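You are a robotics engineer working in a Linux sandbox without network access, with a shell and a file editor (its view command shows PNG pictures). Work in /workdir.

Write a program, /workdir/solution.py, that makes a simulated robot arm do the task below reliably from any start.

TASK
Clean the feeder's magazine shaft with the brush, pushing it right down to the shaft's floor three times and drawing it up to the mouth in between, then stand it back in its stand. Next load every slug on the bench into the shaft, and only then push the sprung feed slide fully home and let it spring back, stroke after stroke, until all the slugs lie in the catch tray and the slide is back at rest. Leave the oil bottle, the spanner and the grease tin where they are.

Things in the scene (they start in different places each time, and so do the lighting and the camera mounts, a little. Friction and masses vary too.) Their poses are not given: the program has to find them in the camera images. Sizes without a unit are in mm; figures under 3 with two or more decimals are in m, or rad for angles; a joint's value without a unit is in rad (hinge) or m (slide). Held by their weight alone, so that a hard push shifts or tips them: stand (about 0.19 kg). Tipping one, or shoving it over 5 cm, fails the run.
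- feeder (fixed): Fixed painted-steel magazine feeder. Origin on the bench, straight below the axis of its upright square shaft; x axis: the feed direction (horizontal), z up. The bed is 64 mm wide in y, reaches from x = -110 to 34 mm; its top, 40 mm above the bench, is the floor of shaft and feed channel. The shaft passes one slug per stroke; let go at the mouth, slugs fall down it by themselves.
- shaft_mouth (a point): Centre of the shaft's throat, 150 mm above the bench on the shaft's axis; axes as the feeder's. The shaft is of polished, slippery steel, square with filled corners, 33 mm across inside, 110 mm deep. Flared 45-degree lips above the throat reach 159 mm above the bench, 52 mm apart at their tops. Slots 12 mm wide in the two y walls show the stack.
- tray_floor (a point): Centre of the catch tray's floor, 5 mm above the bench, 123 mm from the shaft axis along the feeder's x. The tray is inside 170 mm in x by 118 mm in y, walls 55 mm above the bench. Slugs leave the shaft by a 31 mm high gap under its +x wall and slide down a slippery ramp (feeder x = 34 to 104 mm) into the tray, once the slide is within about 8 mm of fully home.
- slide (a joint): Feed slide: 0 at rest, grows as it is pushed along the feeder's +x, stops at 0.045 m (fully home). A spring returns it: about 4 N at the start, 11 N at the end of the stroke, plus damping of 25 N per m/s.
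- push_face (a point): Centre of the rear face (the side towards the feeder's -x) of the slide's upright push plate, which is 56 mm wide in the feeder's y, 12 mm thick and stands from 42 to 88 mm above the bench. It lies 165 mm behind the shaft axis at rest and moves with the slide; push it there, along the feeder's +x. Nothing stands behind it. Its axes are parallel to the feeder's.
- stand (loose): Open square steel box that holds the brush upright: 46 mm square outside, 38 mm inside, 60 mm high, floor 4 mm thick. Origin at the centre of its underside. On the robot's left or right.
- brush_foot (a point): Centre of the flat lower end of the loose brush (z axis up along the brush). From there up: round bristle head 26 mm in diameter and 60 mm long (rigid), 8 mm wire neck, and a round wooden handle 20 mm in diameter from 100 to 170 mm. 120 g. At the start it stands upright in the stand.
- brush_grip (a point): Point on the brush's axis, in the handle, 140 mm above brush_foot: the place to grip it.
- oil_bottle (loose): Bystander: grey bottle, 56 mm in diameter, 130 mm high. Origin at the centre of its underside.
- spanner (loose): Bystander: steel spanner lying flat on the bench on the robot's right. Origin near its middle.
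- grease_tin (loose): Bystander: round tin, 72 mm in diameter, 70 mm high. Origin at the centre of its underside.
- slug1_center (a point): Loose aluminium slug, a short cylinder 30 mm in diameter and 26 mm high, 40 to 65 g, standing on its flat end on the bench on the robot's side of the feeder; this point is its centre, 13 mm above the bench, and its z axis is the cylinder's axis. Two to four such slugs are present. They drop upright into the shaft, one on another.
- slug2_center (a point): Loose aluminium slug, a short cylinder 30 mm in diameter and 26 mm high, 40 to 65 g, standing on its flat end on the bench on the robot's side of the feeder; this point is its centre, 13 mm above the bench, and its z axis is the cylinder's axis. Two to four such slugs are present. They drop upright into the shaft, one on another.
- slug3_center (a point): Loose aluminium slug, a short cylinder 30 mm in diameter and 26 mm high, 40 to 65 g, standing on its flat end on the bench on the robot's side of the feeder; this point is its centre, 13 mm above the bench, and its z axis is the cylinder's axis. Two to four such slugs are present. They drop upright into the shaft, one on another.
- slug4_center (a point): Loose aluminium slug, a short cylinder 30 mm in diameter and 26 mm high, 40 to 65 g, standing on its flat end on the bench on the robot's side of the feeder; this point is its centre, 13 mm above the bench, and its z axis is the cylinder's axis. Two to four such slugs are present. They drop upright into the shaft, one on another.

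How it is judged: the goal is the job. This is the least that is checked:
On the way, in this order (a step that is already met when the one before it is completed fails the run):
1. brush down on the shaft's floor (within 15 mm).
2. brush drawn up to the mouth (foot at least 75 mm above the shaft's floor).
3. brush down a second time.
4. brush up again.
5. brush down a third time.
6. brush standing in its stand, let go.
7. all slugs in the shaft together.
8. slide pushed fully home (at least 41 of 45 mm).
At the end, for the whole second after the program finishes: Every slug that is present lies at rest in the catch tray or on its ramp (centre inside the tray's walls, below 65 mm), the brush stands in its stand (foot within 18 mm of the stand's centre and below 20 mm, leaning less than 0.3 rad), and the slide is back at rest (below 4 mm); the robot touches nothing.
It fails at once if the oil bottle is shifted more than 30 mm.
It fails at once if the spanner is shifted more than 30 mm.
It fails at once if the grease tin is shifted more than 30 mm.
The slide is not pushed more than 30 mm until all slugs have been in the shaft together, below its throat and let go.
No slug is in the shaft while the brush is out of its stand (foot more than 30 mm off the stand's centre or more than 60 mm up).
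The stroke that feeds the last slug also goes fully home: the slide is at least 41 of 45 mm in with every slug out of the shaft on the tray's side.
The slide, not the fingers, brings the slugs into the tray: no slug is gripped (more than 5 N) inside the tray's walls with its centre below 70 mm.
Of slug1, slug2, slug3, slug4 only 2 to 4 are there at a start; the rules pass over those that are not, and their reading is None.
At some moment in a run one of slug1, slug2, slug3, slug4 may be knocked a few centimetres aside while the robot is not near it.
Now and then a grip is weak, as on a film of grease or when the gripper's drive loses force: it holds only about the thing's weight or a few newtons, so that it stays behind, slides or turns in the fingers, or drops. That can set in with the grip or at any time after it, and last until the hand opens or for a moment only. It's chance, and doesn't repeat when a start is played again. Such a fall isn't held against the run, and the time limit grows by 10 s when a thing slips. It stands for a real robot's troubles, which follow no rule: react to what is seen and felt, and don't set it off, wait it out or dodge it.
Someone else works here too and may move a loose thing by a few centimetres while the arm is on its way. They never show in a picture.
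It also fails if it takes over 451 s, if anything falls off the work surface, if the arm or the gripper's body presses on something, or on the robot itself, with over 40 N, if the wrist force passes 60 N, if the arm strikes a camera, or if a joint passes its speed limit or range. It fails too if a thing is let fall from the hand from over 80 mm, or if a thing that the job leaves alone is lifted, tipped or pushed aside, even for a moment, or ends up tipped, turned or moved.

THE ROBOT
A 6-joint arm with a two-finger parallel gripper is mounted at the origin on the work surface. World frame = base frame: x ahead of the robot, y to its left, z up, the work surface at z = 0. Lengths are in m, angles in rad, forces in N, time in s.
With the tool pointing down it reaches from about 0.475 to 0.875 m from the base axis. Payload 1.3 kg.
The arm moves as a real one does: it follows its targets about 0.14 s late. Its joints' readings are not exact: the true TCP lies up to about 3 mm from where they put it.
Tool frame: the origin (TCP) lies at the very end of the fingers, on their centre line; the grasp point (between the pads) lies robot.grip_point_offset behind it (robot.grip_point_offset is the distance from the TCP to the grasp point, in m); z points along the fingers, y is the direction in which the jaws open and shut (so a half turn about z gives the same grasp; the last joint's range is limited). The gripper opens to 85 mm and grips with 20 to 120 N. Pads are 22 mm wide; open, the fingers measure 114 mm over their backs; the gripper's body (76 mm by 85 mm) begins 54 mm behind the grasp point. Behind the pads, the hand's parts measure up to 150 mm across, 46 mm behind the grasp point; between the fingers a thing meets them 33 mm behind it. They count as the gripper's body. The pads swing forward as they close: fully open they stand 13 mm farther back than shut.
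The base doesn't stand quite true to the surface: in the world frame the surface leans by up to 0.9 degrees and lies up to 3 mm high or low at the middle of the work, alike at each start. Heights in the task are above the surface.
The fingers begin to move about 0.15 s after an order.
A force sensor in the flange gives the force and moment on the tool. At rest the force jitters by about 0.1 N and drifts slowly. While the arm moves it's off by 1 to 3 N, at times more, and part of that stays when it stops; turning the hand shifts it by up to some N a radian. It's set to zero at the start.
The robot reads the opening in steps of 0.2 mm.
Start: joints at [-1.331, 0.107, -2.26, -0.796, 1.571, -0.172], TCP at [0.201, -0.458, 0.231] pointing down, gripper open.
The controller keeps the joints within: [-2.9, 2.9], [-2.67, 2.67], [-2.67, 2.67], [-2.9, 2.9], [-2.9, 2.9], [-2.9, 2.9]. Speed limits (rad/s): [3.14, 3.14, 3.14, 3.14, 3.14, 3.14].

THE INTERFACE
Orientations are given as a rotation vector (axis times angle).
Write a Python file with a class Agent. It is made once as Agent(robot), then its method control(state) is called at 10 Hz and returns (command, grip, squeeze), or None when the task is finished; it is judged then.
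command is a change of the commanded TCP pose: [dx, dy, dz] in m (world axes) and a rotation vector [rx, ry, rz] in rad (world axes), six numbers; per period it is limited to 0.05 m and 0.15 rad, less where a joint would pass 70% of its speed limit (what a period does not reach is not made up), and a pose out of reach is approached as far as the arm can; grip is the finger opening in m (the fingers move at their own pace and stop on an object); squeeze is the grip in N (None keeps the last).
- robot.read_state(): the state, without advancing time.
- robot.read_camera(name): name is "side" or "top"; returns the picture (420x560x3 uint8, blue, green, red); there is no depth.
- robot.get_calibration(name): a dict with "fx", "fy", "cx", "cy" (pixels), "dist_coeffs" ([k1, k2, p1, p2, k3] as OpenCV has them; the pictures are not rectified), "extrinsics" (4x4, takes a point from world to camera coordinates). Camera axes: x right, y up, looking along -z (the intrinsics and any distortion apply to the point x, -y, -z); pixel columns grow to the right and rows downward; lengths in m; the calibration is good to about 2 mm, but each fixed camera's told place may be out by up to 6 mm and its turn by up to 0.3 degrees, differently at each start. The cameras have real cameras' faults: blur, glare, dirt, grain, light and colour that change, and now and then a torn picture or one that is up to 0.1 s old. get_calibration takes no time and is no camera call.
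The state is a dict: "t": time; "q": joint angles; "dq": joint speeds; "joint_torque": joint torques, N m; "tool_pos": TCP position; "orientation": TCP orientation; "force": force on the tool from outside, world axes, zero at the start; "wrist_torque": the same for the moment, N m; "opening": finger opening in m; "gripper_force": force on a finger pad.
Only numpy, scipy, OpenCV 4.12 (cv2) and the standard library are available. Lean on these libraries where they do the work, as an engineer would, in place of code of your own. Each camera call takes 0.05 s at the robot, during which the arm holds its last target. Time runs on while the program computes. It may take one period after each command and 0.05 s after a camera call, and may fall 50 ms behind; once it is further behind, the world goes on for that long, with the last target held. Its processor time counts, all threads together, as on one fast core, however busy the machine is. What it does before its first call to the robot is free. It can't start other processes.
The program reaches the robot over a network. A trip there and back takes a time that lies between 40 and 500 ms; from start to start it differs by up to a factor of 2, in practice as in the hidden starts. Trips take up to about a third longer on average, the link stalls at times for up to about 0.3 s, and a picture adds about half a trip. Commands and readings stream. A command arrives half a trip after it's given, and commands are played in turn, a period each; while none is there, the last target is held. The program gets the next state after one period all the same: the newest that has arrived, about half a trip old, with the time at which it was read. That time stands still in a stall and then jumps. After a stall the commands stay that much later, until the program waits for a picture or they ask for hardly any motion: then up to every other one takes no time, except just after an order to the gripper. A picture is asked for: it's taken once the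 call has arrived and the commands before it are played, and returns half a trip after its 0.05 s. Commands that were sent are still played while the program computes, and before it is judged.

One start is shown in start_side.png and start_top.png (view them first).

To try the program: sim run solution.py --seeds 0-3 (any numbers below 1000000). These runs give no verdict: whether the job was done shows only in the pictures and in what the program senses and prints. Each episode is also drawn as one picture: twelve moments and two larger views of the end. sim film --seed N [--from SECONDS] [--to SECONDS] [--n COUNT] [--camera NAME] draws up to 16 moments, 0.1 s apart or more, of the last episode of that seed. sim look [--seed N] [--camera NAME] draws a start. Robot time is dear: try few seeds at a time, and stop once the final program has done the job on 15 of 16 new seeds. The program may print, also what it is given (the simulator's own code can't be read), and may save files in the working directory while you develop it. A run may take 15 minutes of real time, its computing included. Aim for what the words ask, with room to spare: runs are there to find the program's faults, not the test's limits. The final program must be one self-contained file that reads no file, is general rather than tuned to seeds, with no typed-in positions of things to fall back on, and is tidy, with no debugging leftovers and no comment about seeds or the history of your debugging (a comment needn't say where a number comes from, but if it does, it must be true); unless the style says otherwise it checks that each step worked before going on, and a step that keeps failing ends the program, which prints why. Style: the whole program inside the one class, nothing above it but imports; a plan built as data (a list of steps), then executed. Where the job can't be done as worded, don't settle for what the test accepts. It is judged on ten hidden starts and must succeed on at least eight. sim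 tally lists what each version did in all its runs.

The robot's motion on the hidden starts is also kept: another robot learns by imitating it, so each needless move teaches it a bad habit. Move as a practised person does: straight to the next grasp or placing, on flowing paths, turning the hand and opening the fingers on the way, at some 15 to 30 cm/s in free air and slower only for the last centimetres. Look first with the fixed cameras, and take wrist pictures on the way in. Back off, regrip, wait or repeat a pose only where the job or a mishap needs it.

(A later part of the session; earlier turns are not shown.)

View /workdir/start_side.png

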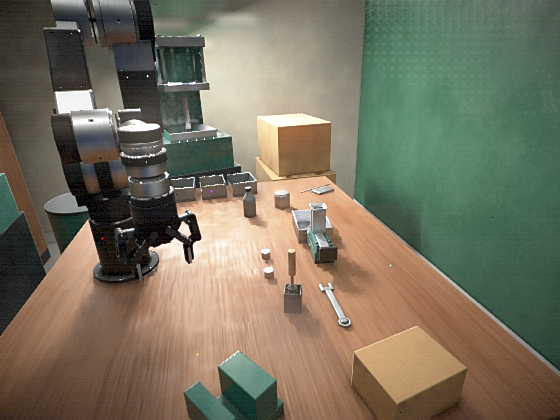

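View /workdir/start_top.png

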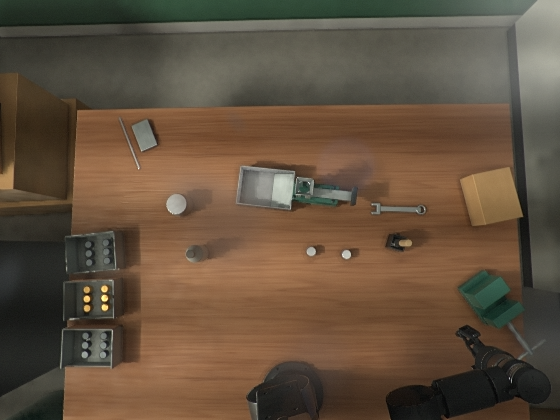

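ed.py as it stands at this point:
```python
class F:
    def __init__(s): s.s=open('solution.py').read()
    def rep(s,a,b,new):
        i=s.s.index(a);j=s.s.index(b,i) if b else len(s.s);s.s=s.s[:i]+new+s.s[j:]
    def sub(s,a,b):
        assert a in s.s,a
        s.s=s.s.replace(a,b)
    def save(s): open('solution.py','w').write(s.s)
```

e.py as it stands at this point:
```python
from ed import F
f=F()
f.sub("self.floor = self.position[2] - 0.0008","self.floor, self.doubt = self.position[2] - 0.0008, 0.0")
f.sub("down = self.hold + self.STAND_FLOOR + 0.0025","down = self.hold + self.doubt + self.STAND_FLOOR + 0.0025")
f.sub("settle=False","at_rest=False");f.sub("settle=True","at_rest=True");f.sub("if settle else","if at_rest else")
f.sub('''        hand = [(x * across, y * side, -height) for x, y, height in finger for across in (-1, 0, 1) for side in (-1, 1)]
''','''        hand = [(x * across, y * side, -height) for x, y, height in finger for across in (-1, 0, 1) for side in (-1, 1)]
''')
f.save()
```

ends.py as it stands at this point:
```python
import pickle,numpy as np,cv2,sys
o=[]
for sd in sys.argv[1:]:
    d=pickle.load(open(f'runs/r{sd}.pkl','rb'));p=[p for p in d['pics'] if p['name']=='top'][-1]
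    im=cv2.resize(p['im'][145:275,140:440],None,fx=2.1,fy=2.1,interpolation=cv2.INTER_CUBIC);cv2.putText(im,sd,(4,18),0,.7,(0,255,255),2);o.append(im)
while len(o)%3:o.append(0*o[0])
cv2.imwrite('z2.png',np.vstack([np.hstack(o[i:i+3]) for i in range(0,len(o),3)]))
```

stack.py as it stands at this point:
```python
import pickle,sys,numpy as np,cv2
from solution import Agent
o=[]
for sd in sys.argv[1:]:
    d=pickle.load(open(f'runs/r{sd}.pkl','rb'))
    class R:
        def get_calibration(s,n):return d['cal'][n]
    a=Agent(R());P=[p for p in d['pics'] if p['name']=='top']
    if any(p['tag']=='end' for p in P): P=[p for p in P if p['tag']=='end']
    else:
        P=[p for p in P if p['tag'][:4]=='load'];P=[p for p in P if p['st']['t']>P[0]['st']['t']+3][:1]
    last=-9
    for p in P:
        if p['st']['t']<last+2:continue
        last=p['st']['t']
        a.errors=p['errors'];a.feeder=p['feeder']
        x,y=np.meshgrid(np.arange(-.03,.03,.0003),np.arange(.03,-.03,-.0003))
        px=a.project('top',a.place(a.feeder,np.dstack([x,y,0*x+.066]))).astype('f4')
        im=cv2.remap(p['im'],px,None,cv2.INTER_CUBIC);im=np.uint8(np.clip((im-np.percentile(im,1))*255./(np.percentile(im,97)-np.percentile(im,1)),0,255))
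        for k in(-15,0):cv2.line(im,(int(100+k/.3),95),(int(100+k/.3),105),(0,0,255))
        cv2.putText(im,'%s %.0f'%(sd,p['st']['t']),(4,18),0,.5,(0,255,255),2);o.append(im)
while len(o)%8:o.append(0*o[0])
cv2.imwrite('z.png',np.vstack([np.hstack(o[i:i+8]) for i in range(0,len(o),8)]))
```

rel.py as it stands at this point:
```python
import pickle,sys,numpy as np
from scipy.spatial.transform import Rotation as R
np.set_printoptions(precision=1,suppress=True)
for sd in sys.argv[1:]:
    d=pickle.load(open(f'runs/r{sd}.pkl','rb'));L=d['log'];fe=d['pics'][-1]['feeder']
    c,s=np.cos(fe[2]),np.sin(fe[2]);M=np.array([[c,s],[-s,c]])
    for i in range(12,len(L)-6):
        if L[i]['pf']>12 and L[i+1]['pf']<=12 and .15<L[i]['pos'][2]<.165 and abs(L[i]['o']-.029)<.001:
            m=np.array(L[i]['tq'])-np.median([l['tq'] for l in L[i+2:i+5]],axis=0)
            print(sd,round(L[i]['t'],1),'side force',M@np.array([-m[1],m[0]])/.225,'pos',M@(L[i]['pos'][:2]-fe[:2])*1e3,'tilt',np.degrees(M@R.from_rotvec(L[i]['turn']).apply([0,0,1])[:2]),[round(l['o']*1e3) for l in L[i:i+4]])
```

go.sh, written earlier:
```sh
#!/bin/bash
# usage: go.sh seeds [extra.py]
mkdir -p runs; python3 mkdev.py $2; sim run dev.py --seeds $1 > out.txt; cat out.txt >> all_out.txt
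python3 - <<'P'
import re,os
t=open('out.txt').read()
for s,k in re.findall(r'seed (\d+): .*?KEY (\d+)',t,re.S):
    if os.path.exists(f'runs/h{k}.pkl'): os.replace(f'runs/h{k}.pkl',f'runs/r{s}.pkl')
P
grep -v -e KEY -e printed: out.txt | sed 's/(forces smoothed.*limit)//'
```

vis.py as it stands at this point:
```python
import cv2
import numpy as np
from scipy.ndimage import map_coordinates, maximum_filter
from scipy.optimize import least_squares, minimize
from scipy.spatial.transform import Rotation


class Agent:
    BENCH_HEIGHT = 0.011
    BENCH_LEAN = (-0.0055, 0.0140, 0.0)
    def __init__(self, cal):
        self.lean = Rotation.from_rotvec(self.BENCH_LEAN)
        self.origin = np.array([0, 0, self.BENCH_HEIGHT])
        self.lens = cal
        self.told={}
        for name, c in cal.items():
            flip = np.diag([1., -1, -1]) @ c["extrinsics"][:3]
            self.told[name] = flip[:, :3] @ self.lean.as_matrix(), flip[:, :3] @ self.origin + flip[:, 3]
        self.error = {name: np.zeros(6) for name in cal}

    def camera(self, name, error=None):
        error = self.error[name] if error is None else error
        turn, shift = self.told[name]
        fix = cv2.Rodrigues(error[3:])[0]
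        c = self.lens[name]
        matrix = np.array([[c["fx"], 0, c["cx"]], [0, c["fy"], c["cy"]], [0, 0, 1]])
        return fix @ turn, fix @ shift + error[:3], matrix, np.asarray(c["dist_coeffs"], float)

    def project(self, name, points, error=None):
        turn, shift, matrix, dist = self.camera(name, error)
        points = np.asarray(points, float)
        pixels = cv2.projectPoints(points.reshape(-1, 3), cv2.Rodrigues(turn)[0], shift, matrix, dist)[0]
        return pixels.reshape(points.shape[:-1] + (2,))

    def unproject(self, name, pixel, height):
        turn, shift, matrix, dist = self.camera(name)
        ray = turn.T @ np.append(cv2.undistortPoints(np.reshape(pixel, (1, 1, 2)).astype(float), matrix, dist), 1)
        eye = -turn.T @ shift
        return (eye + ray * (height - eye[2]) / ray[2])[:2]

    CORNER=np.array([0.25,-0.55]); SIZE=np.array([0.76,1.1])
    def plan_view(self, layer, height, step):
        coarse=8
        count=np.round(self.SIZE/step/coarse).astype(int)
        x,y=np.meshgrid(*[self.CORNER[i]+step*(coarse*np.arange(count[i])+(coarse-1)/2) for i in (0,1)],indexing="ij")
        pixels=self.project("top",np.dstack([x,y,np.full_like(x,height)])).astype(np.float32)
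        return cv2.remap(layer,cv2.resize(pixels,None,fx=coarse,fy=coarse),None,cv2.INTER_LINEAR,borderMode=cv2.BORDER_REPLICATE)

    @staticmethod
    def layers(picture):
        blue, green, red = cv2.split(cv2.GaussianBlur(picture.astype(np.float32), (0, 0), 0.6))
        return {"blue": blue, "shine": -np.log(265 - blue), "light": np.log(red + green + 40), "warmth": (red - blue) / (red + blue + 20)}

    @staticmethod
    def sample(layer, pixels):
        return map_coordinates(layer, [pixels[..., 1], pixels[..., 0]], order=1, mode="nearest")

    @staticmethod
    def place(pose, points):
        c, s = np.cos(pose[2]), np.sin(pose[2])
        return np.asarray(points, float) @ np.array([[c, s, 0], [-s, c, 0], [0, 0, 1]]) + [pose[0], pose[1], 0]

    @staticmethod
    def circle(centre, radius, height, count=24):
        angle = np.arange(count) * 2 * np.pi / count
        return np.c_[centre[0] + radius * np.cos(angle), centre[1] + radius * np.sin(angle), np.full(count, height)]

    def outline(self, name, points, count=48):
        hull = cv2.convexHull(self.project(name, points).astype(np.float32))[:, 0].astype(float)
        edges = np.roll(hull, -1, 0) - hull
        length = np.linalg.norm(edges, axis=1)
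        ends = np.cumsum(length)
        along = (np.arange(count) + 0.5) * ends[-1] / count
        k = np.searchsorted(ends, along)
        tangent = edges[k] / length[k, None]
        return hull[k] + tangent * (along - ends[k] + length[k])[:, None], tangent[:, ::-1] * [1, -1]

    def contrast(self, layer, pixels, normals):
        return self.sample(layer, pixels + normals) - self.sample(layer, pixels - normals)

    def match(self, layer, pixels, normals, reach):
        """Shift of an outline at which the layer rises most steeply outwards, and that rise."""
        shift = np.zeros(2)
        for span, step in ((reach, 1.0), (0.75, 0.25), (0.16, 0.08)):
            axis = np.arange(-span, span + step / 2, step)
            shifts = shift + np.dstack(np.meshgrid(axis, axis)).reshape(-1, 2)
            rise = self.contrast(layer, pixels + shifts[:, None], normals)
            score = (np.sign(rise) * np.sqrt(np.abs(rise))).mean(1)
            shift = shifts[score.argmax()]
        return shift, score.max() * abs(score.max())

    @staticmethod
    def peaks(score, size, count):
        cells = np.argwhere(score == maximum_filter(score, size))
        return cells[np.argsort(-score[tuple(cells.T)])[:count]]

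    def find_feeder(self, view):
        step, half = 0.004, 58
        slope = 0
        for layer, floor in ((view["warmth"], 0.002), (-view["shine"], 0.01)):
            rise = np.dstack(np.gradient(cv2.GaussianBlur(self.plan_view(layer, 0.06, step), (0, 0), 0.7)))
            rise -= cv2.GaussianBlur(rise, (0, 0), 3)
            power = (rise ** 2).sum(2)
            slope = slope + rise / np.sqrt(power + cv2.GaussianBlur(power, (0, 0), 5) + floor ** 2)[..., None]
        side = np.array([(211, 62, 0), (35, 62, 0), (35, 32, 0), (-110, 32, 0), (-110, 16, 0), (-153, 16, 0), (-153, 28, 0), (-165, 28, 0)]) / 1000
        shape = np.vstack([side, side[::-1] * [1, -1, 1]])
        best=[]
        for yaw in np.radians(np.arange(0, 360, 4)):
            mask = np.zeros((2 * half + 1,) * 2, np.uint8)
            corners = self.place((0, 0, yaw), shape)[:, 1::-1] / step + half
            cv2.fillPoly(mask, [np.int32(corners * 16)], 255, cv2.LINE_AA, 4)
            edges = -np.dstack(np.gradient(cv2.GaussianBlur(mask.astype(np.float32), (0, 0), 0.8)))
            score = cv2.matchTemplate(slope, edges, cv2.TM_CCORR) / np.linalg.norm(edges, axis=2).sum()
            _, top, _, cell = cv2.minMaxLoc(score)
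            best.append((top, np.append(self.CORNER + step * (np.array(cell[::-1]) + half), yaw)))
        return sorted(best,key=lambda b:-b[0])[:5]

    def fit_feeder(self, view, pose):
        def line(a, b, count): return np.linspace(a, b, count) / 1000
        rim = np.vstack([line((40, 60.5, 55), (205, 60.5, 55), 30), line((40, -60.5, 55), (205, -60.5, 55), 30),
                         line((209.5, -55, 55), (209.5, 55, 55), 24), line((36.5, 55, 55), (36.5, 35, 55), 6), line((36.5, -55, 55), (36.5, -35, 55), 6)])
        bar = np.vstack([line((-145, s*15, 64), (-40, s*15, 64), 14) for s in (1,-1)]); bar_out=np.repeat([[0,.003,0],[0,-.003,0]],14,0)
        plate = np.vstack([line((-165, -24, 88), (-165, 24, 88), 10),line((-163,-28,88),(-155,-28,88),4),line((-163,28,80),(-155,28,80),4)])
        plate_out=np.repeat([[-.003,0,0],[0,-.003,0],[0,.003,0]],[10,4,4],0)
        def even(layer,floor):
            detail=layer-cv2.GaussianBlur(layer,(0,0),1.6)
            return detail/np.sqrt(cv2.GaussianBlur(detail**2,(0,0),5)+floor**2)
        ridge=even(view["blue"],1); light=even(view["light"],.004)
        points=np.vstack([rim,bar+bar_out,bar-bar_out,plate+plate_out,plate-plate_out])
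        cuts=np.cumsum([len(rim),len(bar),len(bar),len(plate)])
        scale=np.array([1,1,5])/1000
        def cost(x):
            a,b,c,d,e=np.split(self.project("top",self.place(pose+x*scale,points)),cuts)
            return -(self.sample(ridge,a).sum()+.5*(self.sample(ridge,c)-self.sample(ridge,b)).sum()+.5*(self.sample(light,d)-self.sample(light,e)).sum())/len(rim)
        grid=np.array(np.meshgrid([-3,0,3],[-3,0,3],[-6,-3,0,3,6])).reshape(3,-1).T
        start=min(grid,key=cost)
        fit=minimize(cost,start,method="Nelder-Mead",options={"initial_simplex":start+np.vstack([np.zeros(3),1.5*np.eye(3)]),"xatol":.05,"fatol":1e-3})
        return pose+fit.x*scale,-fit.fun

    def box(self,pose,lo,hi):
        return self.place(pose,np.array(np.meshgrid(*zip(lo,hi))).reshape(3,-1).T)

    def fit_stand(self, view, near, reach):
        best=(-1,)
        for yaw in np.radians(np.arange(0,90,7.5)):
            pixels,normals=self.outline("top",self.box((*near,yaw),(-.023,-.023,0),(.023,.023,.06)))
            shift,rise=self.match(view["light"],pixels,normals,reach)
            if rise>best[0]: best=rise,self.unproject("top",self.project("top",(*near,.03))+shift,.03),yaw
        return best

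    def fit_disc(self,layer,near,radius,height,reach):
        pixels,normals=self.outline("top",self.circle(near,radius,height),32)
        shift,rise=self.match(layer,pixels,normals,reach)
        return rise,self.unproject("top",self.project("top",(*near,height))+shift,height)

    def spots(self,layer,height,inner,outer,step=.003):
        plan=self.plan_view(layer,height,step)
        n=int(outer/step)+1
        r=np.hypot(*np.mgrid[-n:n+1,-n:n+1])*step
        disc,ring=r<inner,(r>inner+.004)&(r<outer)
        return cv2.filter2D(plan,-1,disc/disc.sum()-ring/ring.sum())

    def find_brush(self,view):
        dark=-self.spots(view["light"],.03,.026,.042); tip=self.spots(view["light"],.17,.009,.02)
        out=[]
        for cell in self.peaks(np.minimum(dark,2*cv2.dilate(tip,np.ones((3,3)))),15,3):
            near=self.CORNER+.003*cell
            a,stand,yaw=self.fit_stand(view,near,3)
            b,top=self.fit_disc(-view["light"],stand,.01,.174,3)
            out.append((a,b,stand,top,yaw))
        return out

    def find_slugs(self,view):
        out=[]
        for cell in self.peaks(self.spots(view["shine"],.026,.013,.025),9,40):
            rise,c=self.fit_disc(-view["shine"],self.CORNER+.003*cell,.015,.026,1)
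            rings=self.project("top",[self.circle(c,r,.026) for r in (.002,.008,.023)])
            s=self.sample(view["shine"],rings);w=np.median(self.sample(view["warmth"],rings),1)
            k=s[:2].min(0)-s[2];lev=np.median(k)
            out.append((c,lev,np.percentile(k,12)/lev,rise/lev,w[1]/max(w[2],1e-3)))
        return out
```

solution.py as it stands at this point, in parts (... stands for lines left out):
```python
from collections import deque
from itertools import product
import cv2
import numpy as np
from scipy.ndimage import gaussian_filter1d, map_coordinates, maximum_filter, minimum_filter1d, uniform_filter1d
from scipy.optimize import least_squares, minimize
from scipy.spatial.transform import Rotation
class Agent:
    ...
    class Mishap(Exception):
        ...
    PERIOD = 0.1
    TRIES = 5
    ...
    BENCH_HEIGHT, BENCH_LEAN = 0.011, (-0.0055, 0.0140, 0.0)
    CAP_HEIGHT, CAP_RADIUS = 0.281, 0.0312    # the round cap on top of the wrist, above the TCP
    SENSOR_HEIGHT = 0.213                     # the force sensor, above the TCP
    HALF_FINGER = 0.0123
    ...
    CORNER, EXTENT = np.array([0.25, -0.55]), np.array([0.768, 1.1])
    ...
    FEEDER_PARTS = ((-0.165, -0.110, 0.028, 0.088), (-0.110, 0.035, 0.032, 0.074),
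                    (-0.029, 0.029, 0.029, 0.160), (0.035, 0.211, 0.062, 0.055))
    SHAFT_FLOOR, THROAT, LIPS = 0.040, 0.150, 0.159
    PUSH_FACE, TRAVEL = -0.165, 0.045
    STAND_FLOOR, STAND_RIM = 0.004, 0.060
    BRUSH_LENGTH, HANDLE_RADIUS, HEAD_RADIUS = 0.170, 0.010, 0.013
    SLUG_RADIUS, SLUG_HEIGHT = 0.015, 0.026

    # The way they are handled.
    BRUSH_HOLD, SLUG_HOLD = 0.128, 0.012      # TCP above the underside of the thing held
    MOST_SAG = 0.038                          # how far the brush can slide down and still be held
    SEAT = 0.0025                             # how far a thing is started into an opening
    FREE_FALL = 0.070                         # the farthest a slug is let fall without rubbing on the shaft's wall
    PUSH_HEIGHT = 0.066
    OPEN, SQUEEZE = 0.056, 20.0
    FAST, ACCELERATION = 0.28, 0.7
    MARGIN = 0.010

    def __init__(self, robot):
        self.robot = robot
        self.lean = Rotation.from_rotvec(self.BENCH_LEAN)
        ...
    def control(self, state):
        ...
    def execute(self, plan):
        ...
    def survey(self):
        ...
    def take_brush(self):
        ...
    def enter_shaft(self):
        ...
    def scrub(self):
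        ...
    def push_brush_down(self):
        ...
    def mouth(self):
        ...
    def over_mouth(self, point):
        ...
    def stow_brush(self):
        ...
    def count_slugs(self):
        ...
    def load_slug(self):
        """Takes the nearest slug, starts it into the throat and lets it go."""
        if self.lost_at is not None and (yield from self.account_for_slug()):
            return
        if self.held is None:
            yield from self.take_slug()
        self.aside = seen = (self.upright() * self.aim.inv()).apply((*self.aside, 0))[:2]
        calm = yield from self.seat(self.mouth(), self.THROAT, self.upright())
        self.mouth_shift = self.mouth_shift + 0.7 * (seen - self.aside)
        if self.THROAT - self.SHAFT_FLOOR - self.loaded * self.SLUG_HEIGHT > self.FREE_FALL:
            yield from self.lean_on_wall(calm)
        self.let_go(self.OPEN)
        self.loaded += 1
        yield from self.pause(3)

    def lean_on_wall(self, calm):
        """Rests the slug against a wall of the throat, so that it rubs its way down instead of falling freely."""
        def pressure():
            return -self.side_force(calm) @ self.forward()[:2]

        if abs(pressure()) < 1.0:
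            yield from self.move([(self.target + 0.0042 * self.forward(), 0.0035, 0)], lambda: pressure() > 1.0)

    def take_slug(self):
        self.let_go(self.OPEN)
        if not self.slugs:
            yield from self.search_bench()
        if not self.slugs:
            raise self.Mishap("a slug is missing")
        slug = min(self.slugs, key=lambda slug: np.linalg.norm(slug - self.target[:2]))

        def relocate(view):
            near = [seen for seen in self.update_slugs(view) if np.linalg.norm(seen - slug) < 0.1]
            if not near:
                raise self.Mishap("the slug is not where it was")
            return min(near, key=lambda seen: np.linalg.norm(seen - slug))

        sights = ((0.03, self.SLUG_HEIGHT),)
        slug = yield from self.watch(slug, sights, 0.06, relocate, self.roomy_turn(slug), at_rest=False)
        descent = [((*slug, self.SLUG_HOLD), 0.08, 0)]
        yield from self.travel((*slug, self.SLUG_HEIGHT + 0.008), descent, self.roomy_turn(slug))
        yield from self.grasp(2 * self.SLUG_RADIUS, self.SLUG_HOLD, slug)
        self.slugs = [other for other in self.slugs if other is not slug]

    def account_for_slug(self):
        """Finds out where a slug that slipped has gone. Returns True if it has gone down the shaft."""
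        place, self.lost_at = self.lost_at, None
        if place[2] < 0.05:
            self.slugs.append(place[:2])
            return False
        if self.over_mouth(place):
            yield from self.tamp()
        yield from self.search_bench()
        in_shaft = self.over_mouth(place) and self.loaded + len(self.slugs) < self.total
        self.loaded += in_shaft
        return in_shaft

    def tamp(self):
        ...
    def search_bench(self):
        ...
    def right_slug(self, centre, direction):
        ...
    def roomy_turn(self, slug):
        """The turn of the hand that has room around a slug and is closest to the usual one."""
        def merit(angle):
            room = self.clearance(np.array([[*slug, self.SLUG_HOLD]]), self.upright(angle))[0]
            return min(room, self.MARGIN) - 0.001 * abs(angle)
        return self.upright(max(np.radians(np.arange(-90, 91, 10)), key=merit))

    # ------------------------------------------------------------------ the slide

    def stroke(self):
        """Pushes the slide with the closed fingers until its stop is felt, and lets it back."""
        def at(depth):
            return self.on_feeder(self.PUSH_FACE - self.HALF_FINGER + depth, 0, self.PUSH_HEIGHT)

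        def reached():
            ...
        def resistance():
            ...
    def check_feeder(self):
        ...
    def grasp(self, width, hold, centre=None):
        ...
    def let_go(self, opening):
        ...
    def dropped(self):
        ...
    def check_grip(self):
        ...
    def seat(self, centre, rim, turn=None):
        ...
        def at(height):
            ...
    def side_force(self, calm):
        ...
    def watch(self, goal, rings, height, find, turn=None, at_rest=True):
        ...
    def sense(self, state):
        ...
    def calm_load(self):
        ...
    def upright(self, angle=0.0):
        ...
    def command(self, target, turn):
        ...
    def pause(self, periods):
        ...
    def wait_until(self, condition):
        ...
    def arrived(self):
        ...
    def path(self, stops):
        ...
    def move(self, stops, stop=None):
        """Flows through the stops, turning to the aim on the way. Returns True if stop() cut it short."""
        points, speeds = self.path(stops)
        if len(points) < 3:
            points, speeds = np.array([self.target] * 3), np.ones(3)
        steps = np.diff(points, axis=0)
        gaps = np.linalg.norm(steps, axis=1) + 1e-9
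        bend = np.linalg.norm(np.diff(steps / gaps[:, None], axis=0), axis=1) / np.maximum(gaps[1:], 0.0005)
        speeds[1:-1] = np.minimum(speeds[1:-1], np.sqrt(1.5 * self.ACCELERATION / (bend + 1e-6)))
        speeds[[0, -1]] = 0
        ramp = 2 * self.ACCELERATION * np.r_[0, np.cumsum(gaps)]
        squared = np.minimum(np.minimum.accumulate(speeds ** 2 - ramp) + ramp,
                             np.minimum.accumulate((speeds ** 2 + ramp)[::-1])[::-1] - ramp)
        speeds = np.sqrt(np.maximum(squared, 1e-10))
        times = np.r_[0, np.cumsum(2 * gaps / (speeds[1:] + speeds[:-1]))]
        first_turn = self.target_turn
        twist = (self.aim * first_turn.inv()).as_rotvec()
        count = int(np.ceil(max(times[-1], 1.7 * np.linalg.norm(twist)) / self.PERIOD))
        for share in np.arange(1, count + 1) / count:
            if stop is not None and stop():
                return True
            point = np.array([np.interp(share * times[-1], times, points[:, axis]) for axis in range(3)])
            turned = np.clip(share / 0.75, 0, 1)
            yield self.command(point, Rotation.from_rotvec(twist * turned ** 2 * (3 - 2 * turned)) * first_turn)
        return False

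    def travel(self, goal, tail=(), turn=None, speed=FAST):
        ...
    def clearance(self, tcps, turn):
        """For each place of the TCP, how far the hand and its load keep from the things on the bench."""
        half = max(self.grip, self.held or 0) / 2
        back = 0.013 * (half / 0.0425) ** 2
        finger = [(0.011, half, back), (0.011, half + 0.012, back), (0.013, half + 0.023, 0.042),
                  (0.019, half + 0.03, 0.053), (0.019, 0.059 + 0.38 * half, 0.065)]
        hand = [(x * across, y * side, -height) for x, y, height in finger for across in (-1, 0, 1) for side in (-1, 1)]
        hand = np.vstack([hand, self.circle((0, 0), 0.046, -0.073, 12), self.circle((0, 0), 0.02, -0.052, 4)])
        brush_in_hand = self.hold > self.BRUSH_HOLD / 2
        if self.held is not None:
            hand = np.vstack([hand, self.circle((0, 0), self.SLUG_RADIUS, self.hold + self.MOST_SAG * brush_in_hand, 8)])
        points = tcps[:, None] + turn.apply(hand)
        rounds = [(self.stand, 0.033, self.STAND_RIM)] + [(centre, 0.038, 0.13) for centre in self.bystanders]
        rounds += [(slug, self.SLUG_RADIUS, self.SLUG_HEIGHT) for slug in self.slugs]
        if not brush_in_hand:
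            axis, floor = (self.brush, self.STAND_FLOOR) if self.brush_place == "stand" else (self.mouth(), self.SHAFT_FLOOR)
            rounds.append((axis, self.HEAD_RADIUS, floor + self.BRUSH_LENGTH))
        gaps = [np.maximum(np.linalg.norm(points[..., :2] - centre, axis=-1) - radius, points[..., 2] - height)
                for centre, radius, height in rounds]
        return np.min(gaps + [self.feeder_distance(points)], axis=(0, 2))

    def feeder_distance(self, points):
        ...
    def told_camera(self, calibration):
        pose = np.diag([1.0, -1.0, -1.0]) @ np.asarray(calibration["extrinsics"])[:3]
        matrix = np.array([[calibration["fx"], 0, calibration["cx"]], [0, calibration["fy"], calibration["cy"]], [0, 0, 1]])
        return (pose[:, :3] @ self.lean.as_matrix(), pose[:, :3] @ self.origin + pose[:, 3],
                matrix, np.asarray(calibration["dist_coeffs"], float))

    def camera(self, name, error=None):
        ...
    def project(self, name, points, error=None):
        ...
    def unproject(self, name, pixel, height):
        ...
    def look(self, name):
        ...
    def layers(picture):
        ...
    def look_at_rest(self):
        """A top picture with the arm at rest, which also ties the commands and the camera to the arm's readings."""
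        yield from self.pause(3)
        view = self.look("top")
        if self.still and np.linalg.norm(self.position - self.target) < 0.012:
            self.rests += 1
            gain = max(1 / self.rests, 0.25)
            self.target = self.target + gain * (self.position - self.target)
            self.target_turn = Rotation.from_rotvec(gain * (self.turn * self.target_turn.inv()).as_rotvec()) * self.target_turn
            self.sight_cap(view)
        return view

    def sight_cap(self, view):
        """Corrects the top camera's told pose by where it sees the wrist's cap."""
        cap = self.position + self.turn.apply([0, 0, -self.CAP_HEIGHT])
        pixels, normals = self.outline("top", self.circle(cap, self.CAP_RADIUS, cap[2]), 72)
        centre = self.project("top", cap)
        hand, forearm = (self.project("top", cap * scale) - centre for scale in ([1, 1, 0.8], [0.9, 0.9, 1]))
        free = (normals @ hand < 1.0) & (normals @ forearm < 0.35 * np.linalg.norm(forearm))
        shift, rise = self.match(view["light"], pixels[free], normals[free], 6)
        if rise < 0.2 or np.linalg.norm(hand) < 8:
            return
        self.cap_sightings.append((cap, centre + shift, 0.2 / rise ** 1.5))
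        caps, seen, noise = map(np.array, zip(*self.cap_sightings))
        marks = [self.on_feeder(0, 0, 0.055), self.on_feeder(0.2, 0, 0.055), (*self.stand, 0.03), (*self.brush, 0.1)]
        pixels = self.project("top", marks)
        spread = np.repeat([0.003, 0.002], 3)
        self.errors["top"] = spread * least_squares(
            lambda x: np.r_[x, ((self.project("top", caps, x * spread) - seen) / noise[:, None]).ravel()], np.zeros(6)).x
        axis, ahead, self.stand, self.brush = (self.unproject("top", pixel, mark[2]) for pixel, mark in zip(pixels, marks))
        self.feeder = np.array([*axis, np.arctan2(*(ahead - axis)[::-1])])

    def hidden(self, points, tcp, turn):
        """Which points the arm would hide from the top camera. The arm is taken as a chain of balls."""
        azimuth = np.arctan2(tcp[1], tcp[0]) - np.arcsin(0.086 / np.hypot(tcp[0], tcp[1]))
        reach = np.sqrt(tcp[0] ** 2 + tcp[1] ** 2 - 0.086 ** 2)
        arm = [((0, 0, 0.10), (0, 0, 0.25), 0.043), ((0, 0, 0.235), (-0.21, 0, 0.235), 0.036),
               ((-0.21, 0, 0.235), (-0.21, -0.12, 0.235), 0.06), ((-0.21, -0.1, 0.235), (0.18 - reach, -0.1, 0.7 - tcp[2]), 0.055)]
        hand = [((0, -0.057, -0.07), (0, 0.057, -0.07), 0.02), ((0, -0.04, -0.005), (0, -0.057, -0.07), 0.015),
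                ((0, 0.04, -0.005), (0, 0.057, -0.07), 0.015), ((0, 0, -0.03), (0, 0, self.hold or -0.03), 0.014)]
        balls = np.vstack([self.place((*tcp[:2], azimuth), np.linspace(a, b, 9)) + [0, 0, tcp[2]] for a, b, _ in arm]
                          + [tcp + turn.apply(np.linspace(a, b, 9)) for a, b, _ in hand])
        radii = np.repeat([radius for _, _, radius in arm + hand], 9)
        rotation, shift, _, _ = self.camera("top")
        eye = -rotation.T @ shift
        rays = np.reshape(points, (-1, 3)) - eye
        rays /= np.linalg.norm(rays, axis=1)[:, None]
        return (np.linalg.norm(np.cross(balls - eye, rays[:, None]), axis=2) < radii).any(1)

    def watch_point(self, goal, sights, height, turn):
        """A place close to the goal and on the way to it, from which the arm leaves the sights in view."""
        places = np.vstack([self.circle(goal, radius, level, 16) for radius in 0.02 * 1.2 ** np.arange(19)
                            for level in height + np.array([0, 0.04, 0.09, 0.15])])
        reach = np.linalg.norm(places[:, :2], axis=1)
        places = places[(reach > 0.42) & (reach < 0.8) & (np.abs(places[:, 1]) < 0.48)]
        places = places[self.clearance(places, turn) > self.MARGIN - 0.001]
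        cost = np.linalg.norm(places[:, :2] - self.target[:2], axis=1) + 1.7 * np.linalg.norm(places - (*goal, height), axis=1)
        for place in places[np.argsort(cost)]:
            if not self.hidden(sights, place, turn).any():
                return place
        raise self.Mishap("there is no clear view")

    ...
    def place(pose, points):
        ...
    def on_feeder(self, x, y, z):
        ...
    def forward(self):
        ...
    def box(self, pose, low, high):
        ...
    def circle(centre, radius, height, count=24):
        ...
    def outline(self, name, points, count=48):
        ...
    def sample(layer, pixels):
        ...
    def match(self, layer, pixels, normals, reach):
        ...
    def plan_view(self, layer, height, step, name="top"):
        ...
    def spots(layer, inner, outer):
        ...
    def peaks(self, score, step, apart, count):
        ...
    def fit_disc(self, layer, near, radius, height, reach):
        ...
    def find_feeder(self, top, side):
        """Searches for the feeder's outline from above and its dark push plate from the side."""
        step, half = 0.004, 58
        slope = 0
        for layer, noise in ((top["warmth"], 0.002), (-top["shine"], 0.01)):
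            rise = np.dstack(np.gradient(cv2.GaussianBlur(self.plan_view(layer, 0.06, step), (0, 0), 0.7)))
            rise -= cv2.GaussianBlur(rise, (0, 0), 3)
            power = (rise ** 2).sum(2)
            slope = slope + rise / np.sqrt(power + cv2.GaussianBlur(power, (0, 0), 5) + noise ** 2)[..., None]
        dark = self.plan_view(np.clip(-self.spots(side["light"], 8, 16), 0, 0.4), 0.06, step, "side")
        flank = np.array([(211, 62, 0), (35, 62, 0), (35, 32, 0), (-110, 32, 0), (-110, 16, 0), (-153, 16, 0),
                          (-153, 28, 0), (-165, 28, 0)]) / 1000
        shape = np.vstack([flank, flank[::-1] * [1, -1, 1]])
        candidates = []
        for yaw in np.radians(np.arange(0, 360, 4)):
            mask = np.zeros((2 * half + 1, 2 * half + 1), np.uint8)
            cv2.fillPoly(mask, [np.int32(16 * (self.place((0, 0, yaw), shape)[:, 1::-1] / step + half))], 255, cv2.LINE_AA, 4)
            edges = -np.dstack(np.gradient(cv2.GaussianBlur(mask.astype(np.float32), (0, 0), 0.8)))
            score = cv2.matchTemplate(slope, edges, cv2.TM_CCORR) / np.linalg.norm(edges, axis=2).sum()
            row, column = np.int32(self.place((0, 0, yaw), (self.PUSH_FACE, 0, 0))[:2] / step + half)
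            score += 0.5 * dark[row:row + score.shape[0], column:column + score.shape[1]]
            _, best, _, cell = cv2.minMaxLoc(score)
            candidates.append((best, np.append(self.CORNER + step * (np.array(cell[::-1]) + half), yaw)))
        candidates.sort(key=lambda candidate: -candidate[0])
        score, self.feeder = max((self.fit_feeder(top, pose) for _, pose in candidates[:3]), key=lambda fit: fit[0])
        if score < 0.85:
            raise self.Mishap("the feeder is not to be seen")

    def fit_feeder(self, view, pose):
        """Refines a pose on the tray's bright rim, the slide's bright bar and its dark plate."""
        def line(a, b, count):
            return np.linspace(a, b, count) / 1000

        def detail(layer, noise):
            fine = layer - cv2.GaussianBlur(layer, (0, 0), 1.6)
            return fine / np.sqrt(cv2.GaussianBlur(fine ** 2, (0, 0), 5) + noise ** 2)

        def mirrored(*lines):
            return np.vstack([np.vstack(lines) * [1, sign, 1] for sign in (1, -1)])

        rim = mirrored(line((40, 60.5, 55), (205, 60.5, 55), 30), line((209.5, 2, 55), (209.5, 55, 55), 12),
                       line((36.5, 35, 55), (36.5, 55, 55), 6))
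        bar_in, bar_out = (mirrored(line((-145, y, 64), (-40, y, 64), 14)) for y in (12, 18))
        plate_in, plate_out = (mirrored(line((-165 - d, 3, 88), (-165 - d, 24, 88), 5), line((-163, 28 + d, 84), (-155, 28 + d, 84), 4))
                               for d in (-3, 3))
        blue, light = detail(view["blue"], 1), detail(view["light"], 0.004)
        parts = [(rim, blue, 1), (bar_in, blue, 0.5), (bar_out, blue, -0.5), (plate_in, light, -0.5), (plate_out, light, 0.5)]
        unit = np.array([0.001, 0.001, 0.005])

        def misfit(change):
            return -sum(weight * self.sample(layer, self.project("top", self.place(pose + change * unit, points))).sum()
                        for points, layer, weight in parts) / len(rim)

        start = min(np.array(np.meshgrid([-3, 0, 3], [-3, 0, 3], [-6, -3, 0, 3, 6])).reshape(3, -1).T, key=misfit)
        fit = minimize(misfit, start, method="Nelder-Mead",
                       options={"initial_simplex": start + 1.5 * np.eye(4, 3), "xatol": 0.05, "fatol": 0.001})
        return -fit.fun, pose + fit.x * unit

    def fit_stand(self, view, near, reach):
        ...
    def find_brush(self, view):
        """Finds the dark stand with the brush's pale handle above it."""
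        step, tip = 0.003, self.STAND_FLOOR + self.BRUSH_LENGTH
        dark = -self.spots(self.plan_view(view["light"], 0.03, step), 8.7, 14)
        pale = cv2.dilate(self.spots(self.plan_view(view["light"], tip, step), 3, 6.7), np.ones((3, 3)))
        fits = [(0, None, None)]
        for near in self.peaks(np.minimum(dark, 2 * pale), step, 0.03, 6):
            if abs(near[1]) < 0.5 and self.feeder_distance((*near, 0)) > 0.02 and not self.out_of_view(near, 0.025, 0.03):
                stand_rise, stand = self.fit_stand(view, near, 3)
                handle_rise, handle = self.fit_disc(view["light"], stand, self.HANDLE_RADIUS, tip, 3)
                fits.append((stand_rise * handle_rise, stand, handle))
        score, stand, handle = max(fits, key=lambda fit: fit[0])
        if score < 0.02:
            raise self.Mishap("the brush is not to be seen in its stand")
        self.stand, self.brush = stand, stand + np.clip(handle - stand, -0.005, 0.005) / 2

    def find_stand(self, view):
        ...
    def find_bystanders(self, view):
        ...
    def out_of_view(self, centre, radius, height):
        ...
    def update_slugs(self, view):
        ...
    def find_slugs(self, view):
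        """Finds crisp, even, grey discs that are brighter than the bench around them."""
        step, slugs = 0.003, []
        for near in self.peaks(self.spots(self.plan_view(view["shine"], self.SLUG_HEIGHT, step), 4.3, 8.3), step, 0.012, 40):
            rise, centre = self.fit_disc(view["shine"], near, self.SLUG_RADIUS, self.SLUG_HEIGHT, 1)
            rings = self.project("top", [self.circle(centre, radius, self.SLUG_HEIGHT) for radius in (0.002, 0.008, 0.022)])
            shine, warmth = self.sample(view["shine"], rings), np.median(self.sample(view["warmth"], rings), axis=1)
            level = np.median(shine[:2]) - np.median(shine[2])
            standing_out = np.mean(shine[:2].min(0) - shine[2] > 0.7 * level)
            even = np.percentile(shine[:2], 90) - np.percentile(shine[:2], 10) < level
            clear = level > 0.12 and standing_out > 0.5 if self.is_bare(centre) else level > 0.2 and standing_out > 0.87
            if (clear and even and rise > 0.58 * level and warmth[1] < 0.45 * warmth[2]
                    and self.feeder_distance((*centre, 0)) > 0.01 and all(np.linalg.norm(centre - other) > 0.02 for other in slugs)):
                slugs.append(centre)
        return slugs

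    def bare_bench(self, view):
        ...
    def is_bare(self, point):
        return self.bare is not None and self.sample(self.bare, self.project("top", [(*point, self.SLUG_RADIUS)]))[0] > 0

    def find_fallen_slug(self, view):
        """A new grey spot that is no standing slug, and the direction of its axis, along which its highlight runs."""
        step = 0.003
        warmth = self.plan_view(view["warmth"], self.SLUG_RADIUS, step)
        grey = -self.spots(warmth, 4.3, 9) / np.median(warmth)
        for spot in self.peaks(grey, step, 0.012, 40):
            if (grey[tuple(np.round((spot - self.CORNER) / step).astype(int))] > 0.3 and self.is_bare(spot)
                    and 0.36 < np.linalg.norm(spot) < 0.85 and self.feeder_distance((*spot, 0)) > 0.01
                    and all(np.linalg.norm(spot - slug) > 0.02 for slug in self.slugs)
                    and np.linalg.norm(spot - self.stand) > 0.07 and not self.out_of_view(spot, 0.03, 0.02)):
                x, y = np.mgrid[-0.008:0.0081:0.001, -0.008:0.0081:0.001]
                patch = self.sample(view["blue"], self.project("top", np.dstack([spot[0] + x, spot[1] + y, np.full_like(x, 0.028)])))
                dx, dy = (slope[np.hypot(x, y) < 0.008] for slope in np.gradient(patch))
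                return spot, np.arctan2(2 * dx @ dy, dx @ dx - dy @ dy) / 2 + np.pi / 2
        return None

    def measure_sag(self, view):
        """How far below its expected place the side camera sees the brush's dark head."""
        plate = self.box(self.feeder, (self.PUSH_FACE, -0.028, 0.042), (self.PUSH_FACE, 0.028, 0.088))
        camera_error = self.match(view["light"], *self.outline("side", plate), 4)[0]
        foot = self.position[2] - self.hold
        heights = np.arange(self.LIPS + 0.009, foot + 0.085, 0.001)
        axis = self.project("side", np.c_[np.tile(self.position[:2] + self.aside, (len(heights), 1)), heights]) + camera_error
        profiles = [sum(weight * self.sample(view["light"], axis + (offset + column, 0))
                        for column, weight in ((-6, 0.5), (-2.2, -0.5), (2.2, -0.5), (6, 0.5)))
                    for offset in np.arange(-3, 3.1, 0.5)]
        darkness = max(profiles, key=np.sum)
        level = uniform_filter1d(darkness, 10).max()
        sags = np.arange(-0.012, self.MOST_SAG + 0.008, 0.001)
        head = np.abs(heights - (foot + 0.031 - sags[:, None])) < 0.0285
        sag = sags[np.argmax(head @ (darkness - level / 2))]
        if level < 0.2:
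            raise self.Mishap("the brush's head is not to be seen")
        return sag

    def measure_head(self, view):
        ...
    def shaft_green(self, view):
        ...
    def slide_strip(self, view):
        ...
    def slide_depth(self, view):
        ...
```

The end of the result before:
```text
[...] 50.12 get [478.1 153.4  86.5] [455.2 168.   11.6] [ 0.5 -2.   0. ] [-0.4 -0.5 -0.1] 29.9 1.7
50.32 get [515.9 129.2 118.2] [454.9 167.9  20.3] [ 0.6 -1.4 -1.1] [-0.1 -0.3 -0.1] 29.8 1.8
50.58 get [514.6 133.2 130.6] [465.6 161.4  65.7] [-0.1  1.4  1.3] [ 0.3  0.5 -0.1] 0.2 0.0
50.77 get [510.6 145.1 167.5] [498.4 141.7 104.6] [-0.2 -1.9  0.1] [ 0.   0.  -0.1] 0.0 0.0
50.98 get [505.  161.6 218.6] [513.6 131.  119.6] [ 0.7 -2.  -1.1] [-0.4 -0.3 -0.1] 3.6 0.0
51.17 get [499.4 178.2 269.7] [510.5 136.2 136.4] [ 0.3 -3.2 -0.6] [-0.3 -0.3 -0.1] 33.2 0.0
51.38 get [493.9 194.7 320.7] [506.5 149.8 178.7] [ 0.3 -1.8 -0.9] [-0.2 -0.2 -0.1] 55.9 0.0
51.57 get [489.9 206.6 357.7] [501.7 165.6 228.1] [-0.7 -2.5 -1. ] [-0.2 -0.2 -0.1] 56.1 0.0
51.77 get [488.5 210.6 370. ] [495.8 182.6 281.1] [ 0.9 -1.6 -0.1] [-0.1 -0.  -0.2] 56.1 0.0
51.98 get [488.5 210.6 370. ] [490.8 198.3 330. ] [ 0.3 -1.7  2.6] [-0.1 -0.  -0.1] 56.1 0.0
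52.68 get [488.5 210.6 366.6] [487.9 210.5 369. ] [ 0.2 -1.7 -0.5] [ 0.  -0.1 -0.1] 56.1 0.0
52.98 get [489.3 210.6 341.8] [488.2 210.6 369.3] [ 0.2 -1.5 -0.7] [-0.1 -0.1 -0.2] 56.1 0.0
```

```bash
cd /workdir && python3 - <<'E'
import pickle,numpy as np
from scipy.spatial.transform import Rotation as R
for sd in '7y 102y 6a 5 11'.split():
    d=pickle.load(open(f'runs/r{sd}.pkl','rb'));L=d['log'];q=np.array([l['q'] for l in L])
    yaw=np.array([np.arctan2(*R.from_rotvec(l['turn']).apply([1,0,0])[1::-1]) for l in L])
    print(sd,d['pics'][-1]['feeder'].round(2),'q6',q[:,5].min().round(2),q[:,5].max().round(2),'yaw',yaw[0].round(2),yaw.min().round(2),yaw.max().round(2),np.linalg.lstsq(np.c_[yaw,q[:,0],0*yaw+1],q[:,5],rcond=None)[0].round(2),q[:,0].min().round(2),q[:,0].max().round(2))
E
```

```text
7y [0.65 0.04 1.47] q6 -0.17 1.85 yaw -1.16 -1.68 -0.1 [-1.  1.  0.] -1.33 0.18
102y [0.64 0.01 1.5 ] q6 -0.17 1.83 yaw -1.16 -1.65 -0.07 [-1.  1.  0.] -1.33 0.18
6a [ 0.65 -0.01  1.52] q6 -0.17 1.8 yaw -1.16 -1.62 -0.05 [-1.  1.  0.] -1.33 0.18
5 [0.66 0.03 1.48] q6 -0.17 1.95 yaw -1.16 -1.67 -1.16 [-1.  1. -0.] -1.33 0.3
11 [0.63 0.   1.39] q6 -0.17 2.02 yaw -1.16 -1.75 -1.16 [-1.  1.  0.] -1.33 0.27
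```

```bash
cd /workdir && cat > e.py <<'E'
from ed import F
f=F()
f.sub("    PUSH_HEIGHT = 0.066\n","    LOADING = np.pi / 2                       # the hand's angle for loading: jaws along the feed direction\n    PUSH_HEIGHT = 0.066\n")
f.sub('''        self.aside = seen = (self.upright() * self.aim.inv()).apply((*self.aside, 0))[:2]
        calm = yield from self.seat(self.mouth(), self.THROAT, self.upright())
''','''        turn = self.upright(self.LOADING)
        self.aside = seen = (turn * self.aim.inv()).apply((*self.aside, 0))[:2]
        calm = yield from self.seat(self.mouth(), self.THROAT, turn)
''')
f.rep("    def lean_on_wall","    def take_slug",'''    def lean_on_wall(self, calm):
        """Rests the slug against a side wall, so that it rubs its way down instead of falling freely.

        An end wall will not do: it sends the slug bouncing towards the outlet, where it jams the slide.
        """
        side = np.cross((0, 0, 1), self.forward())
        if self.side_force(calm) @ side[:2] > 0.5:
            side = -side

        def leaning():
            return -self.side_force(calm) @ side[:2] > 1.0

        if not (yield from self.move([(self.target + 0.0075 * side, 0.0035, 0)], lambda: leaning() or self.dropped())):
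            yield from self.wait_until(lambda: leaning() or self.arrived())
        self.check_grip()

''')
f.rep("        def merit(angle):","    # ------------------------------------------------------------------ the slide",'''        def merit(angle):
            room = self.clearance(np.array([[*slug, self.SLUG_HOLD]]), self.upright(self.LOADING + angle))[0]
            return min(room, self.MARGIN) - 0.001 * abs(angle)

        return self.upright(self.LOADING + max(np.radians(np.arange(-90, 91, 10)), key=merit))

''')
f.sub("is closest to the usual one.","is closest to the one for loading.")
f.sub("        if place[2] < 0.05:\n","        if place[2] < 0.09 and self.feeder_distance((*place[:2], 0)) > 0.02:\n")
f.sub("1.7 * np.linalg.norm(twist)) /","1.5 * np.linalg.norm(twist)) /")
# long lines
f.sub('''            hand = np.vstack([hand, self.circle((0, 0), self.SLUG_RADIUS, self.hold + self.MOST_SAG * brush_in_hand, 8)])
''','''            reach = self.hold + self.MOST_SAG * brush_in_hand
            hand = np.vstack([hand, self.circle((0, 0), self.SLUG_RADIUS, reach, 8)])
''')
f.sub('''            axis, floor = (self.brush, self.STAND_FLOOR) if self.brush_place == "stand" else (self.mouth(), self.SHAFT_FLOOR)
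''','''            in_stand = self.brush_place == "stand"
            axis, floor = (self.brush, self.STAND_FLOOR) if in_stand else (self.mouth(), self.SHAFT_FLOOR)
''')
f.sub('''        matrix = np.array([[calibration["fx"], 0, calibration["cx"]], [0, calibration["fy"], calibration["cy"]], [0, 0, 1]])
''','''        fx, fy, cx, cy = (calibration[key] for key in ("fx", "fy", "cx", "cy"))
        matrix = np.array([[fx, 0, cx], [0, fy, cy], [0, 0, 1]])
''')
f.sub('''            self.target_turn = Rotation.from_rotvec(gain * (self.turn * self.target_turn.inv()).as_rotvec()) * self.target_turn
''','''            twist = (self.turn * self.target_turn.inv()).as_rotvec()
            self.target_turn = Rotation.from_rotvec(gain * twist) * self.target_turn
''')
f.rep('''        self.errors["top"] = spread * least''',"        self.feeder = np.array([*axis",'''
        def misfit(error):
            return np.r_[error, ((self.project("top", caps, error * spread) - seen) / noise[:, None]).ravel()]

        self.errors["top"] = spread * least_squares(misfit, np.zeros(6)).x
        axis, ahead, self.stand, self.brush = (self.unproject("top", pixel, mark[2])
                                               for pixel, mark in zip(pixels, marks))
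''')
f.sub('''0.06), ((-0.21, -0.1, 0.235), (0.18''','''0.06),
               ((-0.21, -0.1, 0.235), (0.18''')
f.sub('''        cost = np.linalg.norm(places[:, :2] - self.target[:2], axis=1) + 1.7 * np.linalg.norm(places - (*goal, height), axis=1)
''','''        cost = (np.linalg.norm(places[:, :2] - self.target[:2], axis=1)
                + 1.7 * np.linalg.norm(places - (*goal, height), axis=1))
''')
f.sub('''            cv2.fillPoly(mask, [np.int32(16 * (self.place((0, 0, yaw), shape)[:, 1::-1] / step + half))], 255, cv2.LINE_AA, 4)
''','''            corners = self.place((0, 0, yaw), shape)[:, 1::-1] / step + half
            cv2.fillPoly(mask, [np.int32(16 * corners)], 255, cv2.LINE_AA, 4)
''')
f.sub('''5), line((-163, 28 + d, 84), (-155, 28 + d, 84), 4))
                               for d''','''5),
                                        line((-163, 28 + d, 84), (-155, 28 + d, 84), 4)) for d''')
f.sub('''(bar_out, blue, -0.5), (plate_in''','''(bar_out, blue, -0.5),
                 (plate_in''')
f.sub('''            if abs(near[1]) < 0.5 and self.feeder_distance((*near, 0)) > 0.02 and not self.out_of_view(near, 0.025, 0.03):
''','''            if (abs(near[1]) < 0.5 and self.feeder_distance((*near, 0)) > 0.02
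                    and not self.out_of_view(near, 0.025, 0.03)):
''')
f.sub('''        for near in self.peaks(self.spots(self.plan_view(view["shine"], self.SLUG_HEIGHT, step), 4.3, 8.3), step, 0.012, 40):
''','''        bright = self.spots(self.plan_view(view["shine"], self.SLUG_HEIGHT, step), 4.3, 8.3)
        for near in self.peaks(bright, step, 0.012, 40):
''')
f.sub('''[self.circle(centre, radius, self.SLUG_HEIGHT) for radius in (0.002''','''[self.circle(centre, radius, self.SLUG_HEIGHT)
                                         for radius in (0.002''')
f.sub('''> 0.01 and all(np.linalg.norm(centre - other) > 0.02 for other in slugs)):''','''> 0.01
                    and all(np.linalg.norm(centre - other) > 0.02 for other in slugs)):''')
f.sub('''        return self.bare is not None and self.sample(self.bare, self.project("top", [(*point, self.SLUG_RADIUS)]))[0] > 0
''','''        pixel = self.project("top", [(*point, self.SLUG_RADIUS)])
        return self.bare is not None and self.sample(self.bare, pixel)[0] > 0
''')
f.sub('''                patch = self.sample(view["blue"], self.project("top", np.dstack([spot[0] + x, spot[1] + y, np.full_like(x, 0.028)])))
''','''                back = np.dstack([spot[0] + x, spot[1] + y, np.full_like(x, 0.028)])
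                patch = self.sample(view["blue"], self.project("top", back))
''')
f.sub('''        axis = self.project("side", np.c_[np.tile(self.position[:2] + self.aside, (len(heights), 1)), heights]) + camera_error
''','''        axis = self.project("side", [(*self.position[:2] + self.aside, height) for height in heights]) + camera_error
''')
f.save()
E
python3 e.py; awk 'length>120{print NR": "$0}' solution.py; ./go.sh 200-203; sim tally | tail -2; python3 ends.py 200 201 202 203; python3 stack.py 200 201 202 203;python3 rel.py 200 201 202 203
```

View /workdir/z2.png

```text
seed 200: ran (69.18 s, 0.91 s of it while the program computed)
  peaks : {'wrist_N': 18.92, 'joint_speed': 0.41}
    Done after 67.7 s: shaft brushed, 3 slugs fed into the tray.
seed 201: ran (77.57 s, 0.88 s of it while the program computed)
  peaks : {'wrist_N': 28.09, 'joint_speed': 0.41}; upsets: ['slug3 knocked at 10.5 s']
    Done after 76.1 s: shaft brushed, 4 slugs fed into the tray.
seed 202: ran (58.54 s, 0.91 s of it while the program computed)
  peaks : {'wrist_N': 30.91, 'joint_speed': 0.47}; upsets: ['slug3 knocked at 32.6 s']
    Done after 57.1 s: shaft brushed, 2 slugs fed into the tray.
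seed 203: ran (62.28 s, 0.97 s of it while the program computed)
  peaks : {'wrist_N': 27.55, 'joint_speed': 0.4}; upsets: ['slug3 knocked at 14.2 s', 'slug2 was moved 23 mm at 31.3 s']
    40.3 s, load a slug: it does not go in.
    Done after 60.8 s: shaft brushed, 2 slugs fed into the tray.
seed 200 drawn, picture: /workdir/pics/film_88_200.png
seed 201 drawn, picture: /workdir/pics/film_88_201.png
seed 202 drawn, picture: /workdir/pics/film_88_202.png
seed 203 drawn, picture: /workdir/pics/film_88_203.png
4 run
version 28, dev.py: 4 runs, on seeds 200-203; peak wrist force 31 N, highest fall 63 mm, largest shift of a thing to be left alone 0 mm
The program as it stands hasn't run.
200 40.2 side force [-1.2 -7.5] pos [-0.4  3.5] tilt [-0.1 -0.2] [29, 30, 42, 56]
200 48.6 side force [-0.6 -6. ] pos [-0.5  2.2] tilt [-0.1 -0.2] [29, 31, 45, 56]
200 55.9 side force [-0. -0.] pos [-0.  -0.1] tilt [-0. -0.] [29, 30, 43, 56]
201 39.1 side force [-0.6 -6. ] pos [-0.   3.2] tilt [-0.  -0.1] [29, 34, 47, 56]
201 47.2 side force [-0.4 -6.1] pos [-0.1  2.6] tilt [-0.  -0.1] [29, 34, 47, 56]
201 54.3 side force [-0.  0.] pos [ 0.1 -0.2] tilt [-0.  0.] [29, 33, 48, 56]
202 39.9 side force [-3.3 -5.1] pos [-0.4  2.6] tilt [-0.1 -0.1] [29, 41, 55, 56]
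202 48.2 side force [-3.2 -4.9] pos [-0.4  2.9] tilt [-0.1 -0.1] [29, 40, 55, 56]
203 42.9 side force [-2.1 -5.1] pos [-2.1  3.2] tilt [-0.1 -0. ] [29, 30, 47, 56]
203 51.8 side force [ 0.7 -1.7] pos [-1.5  2.4] tilt [ 0.1 -0.3] [29, 33, 50, 56]
```

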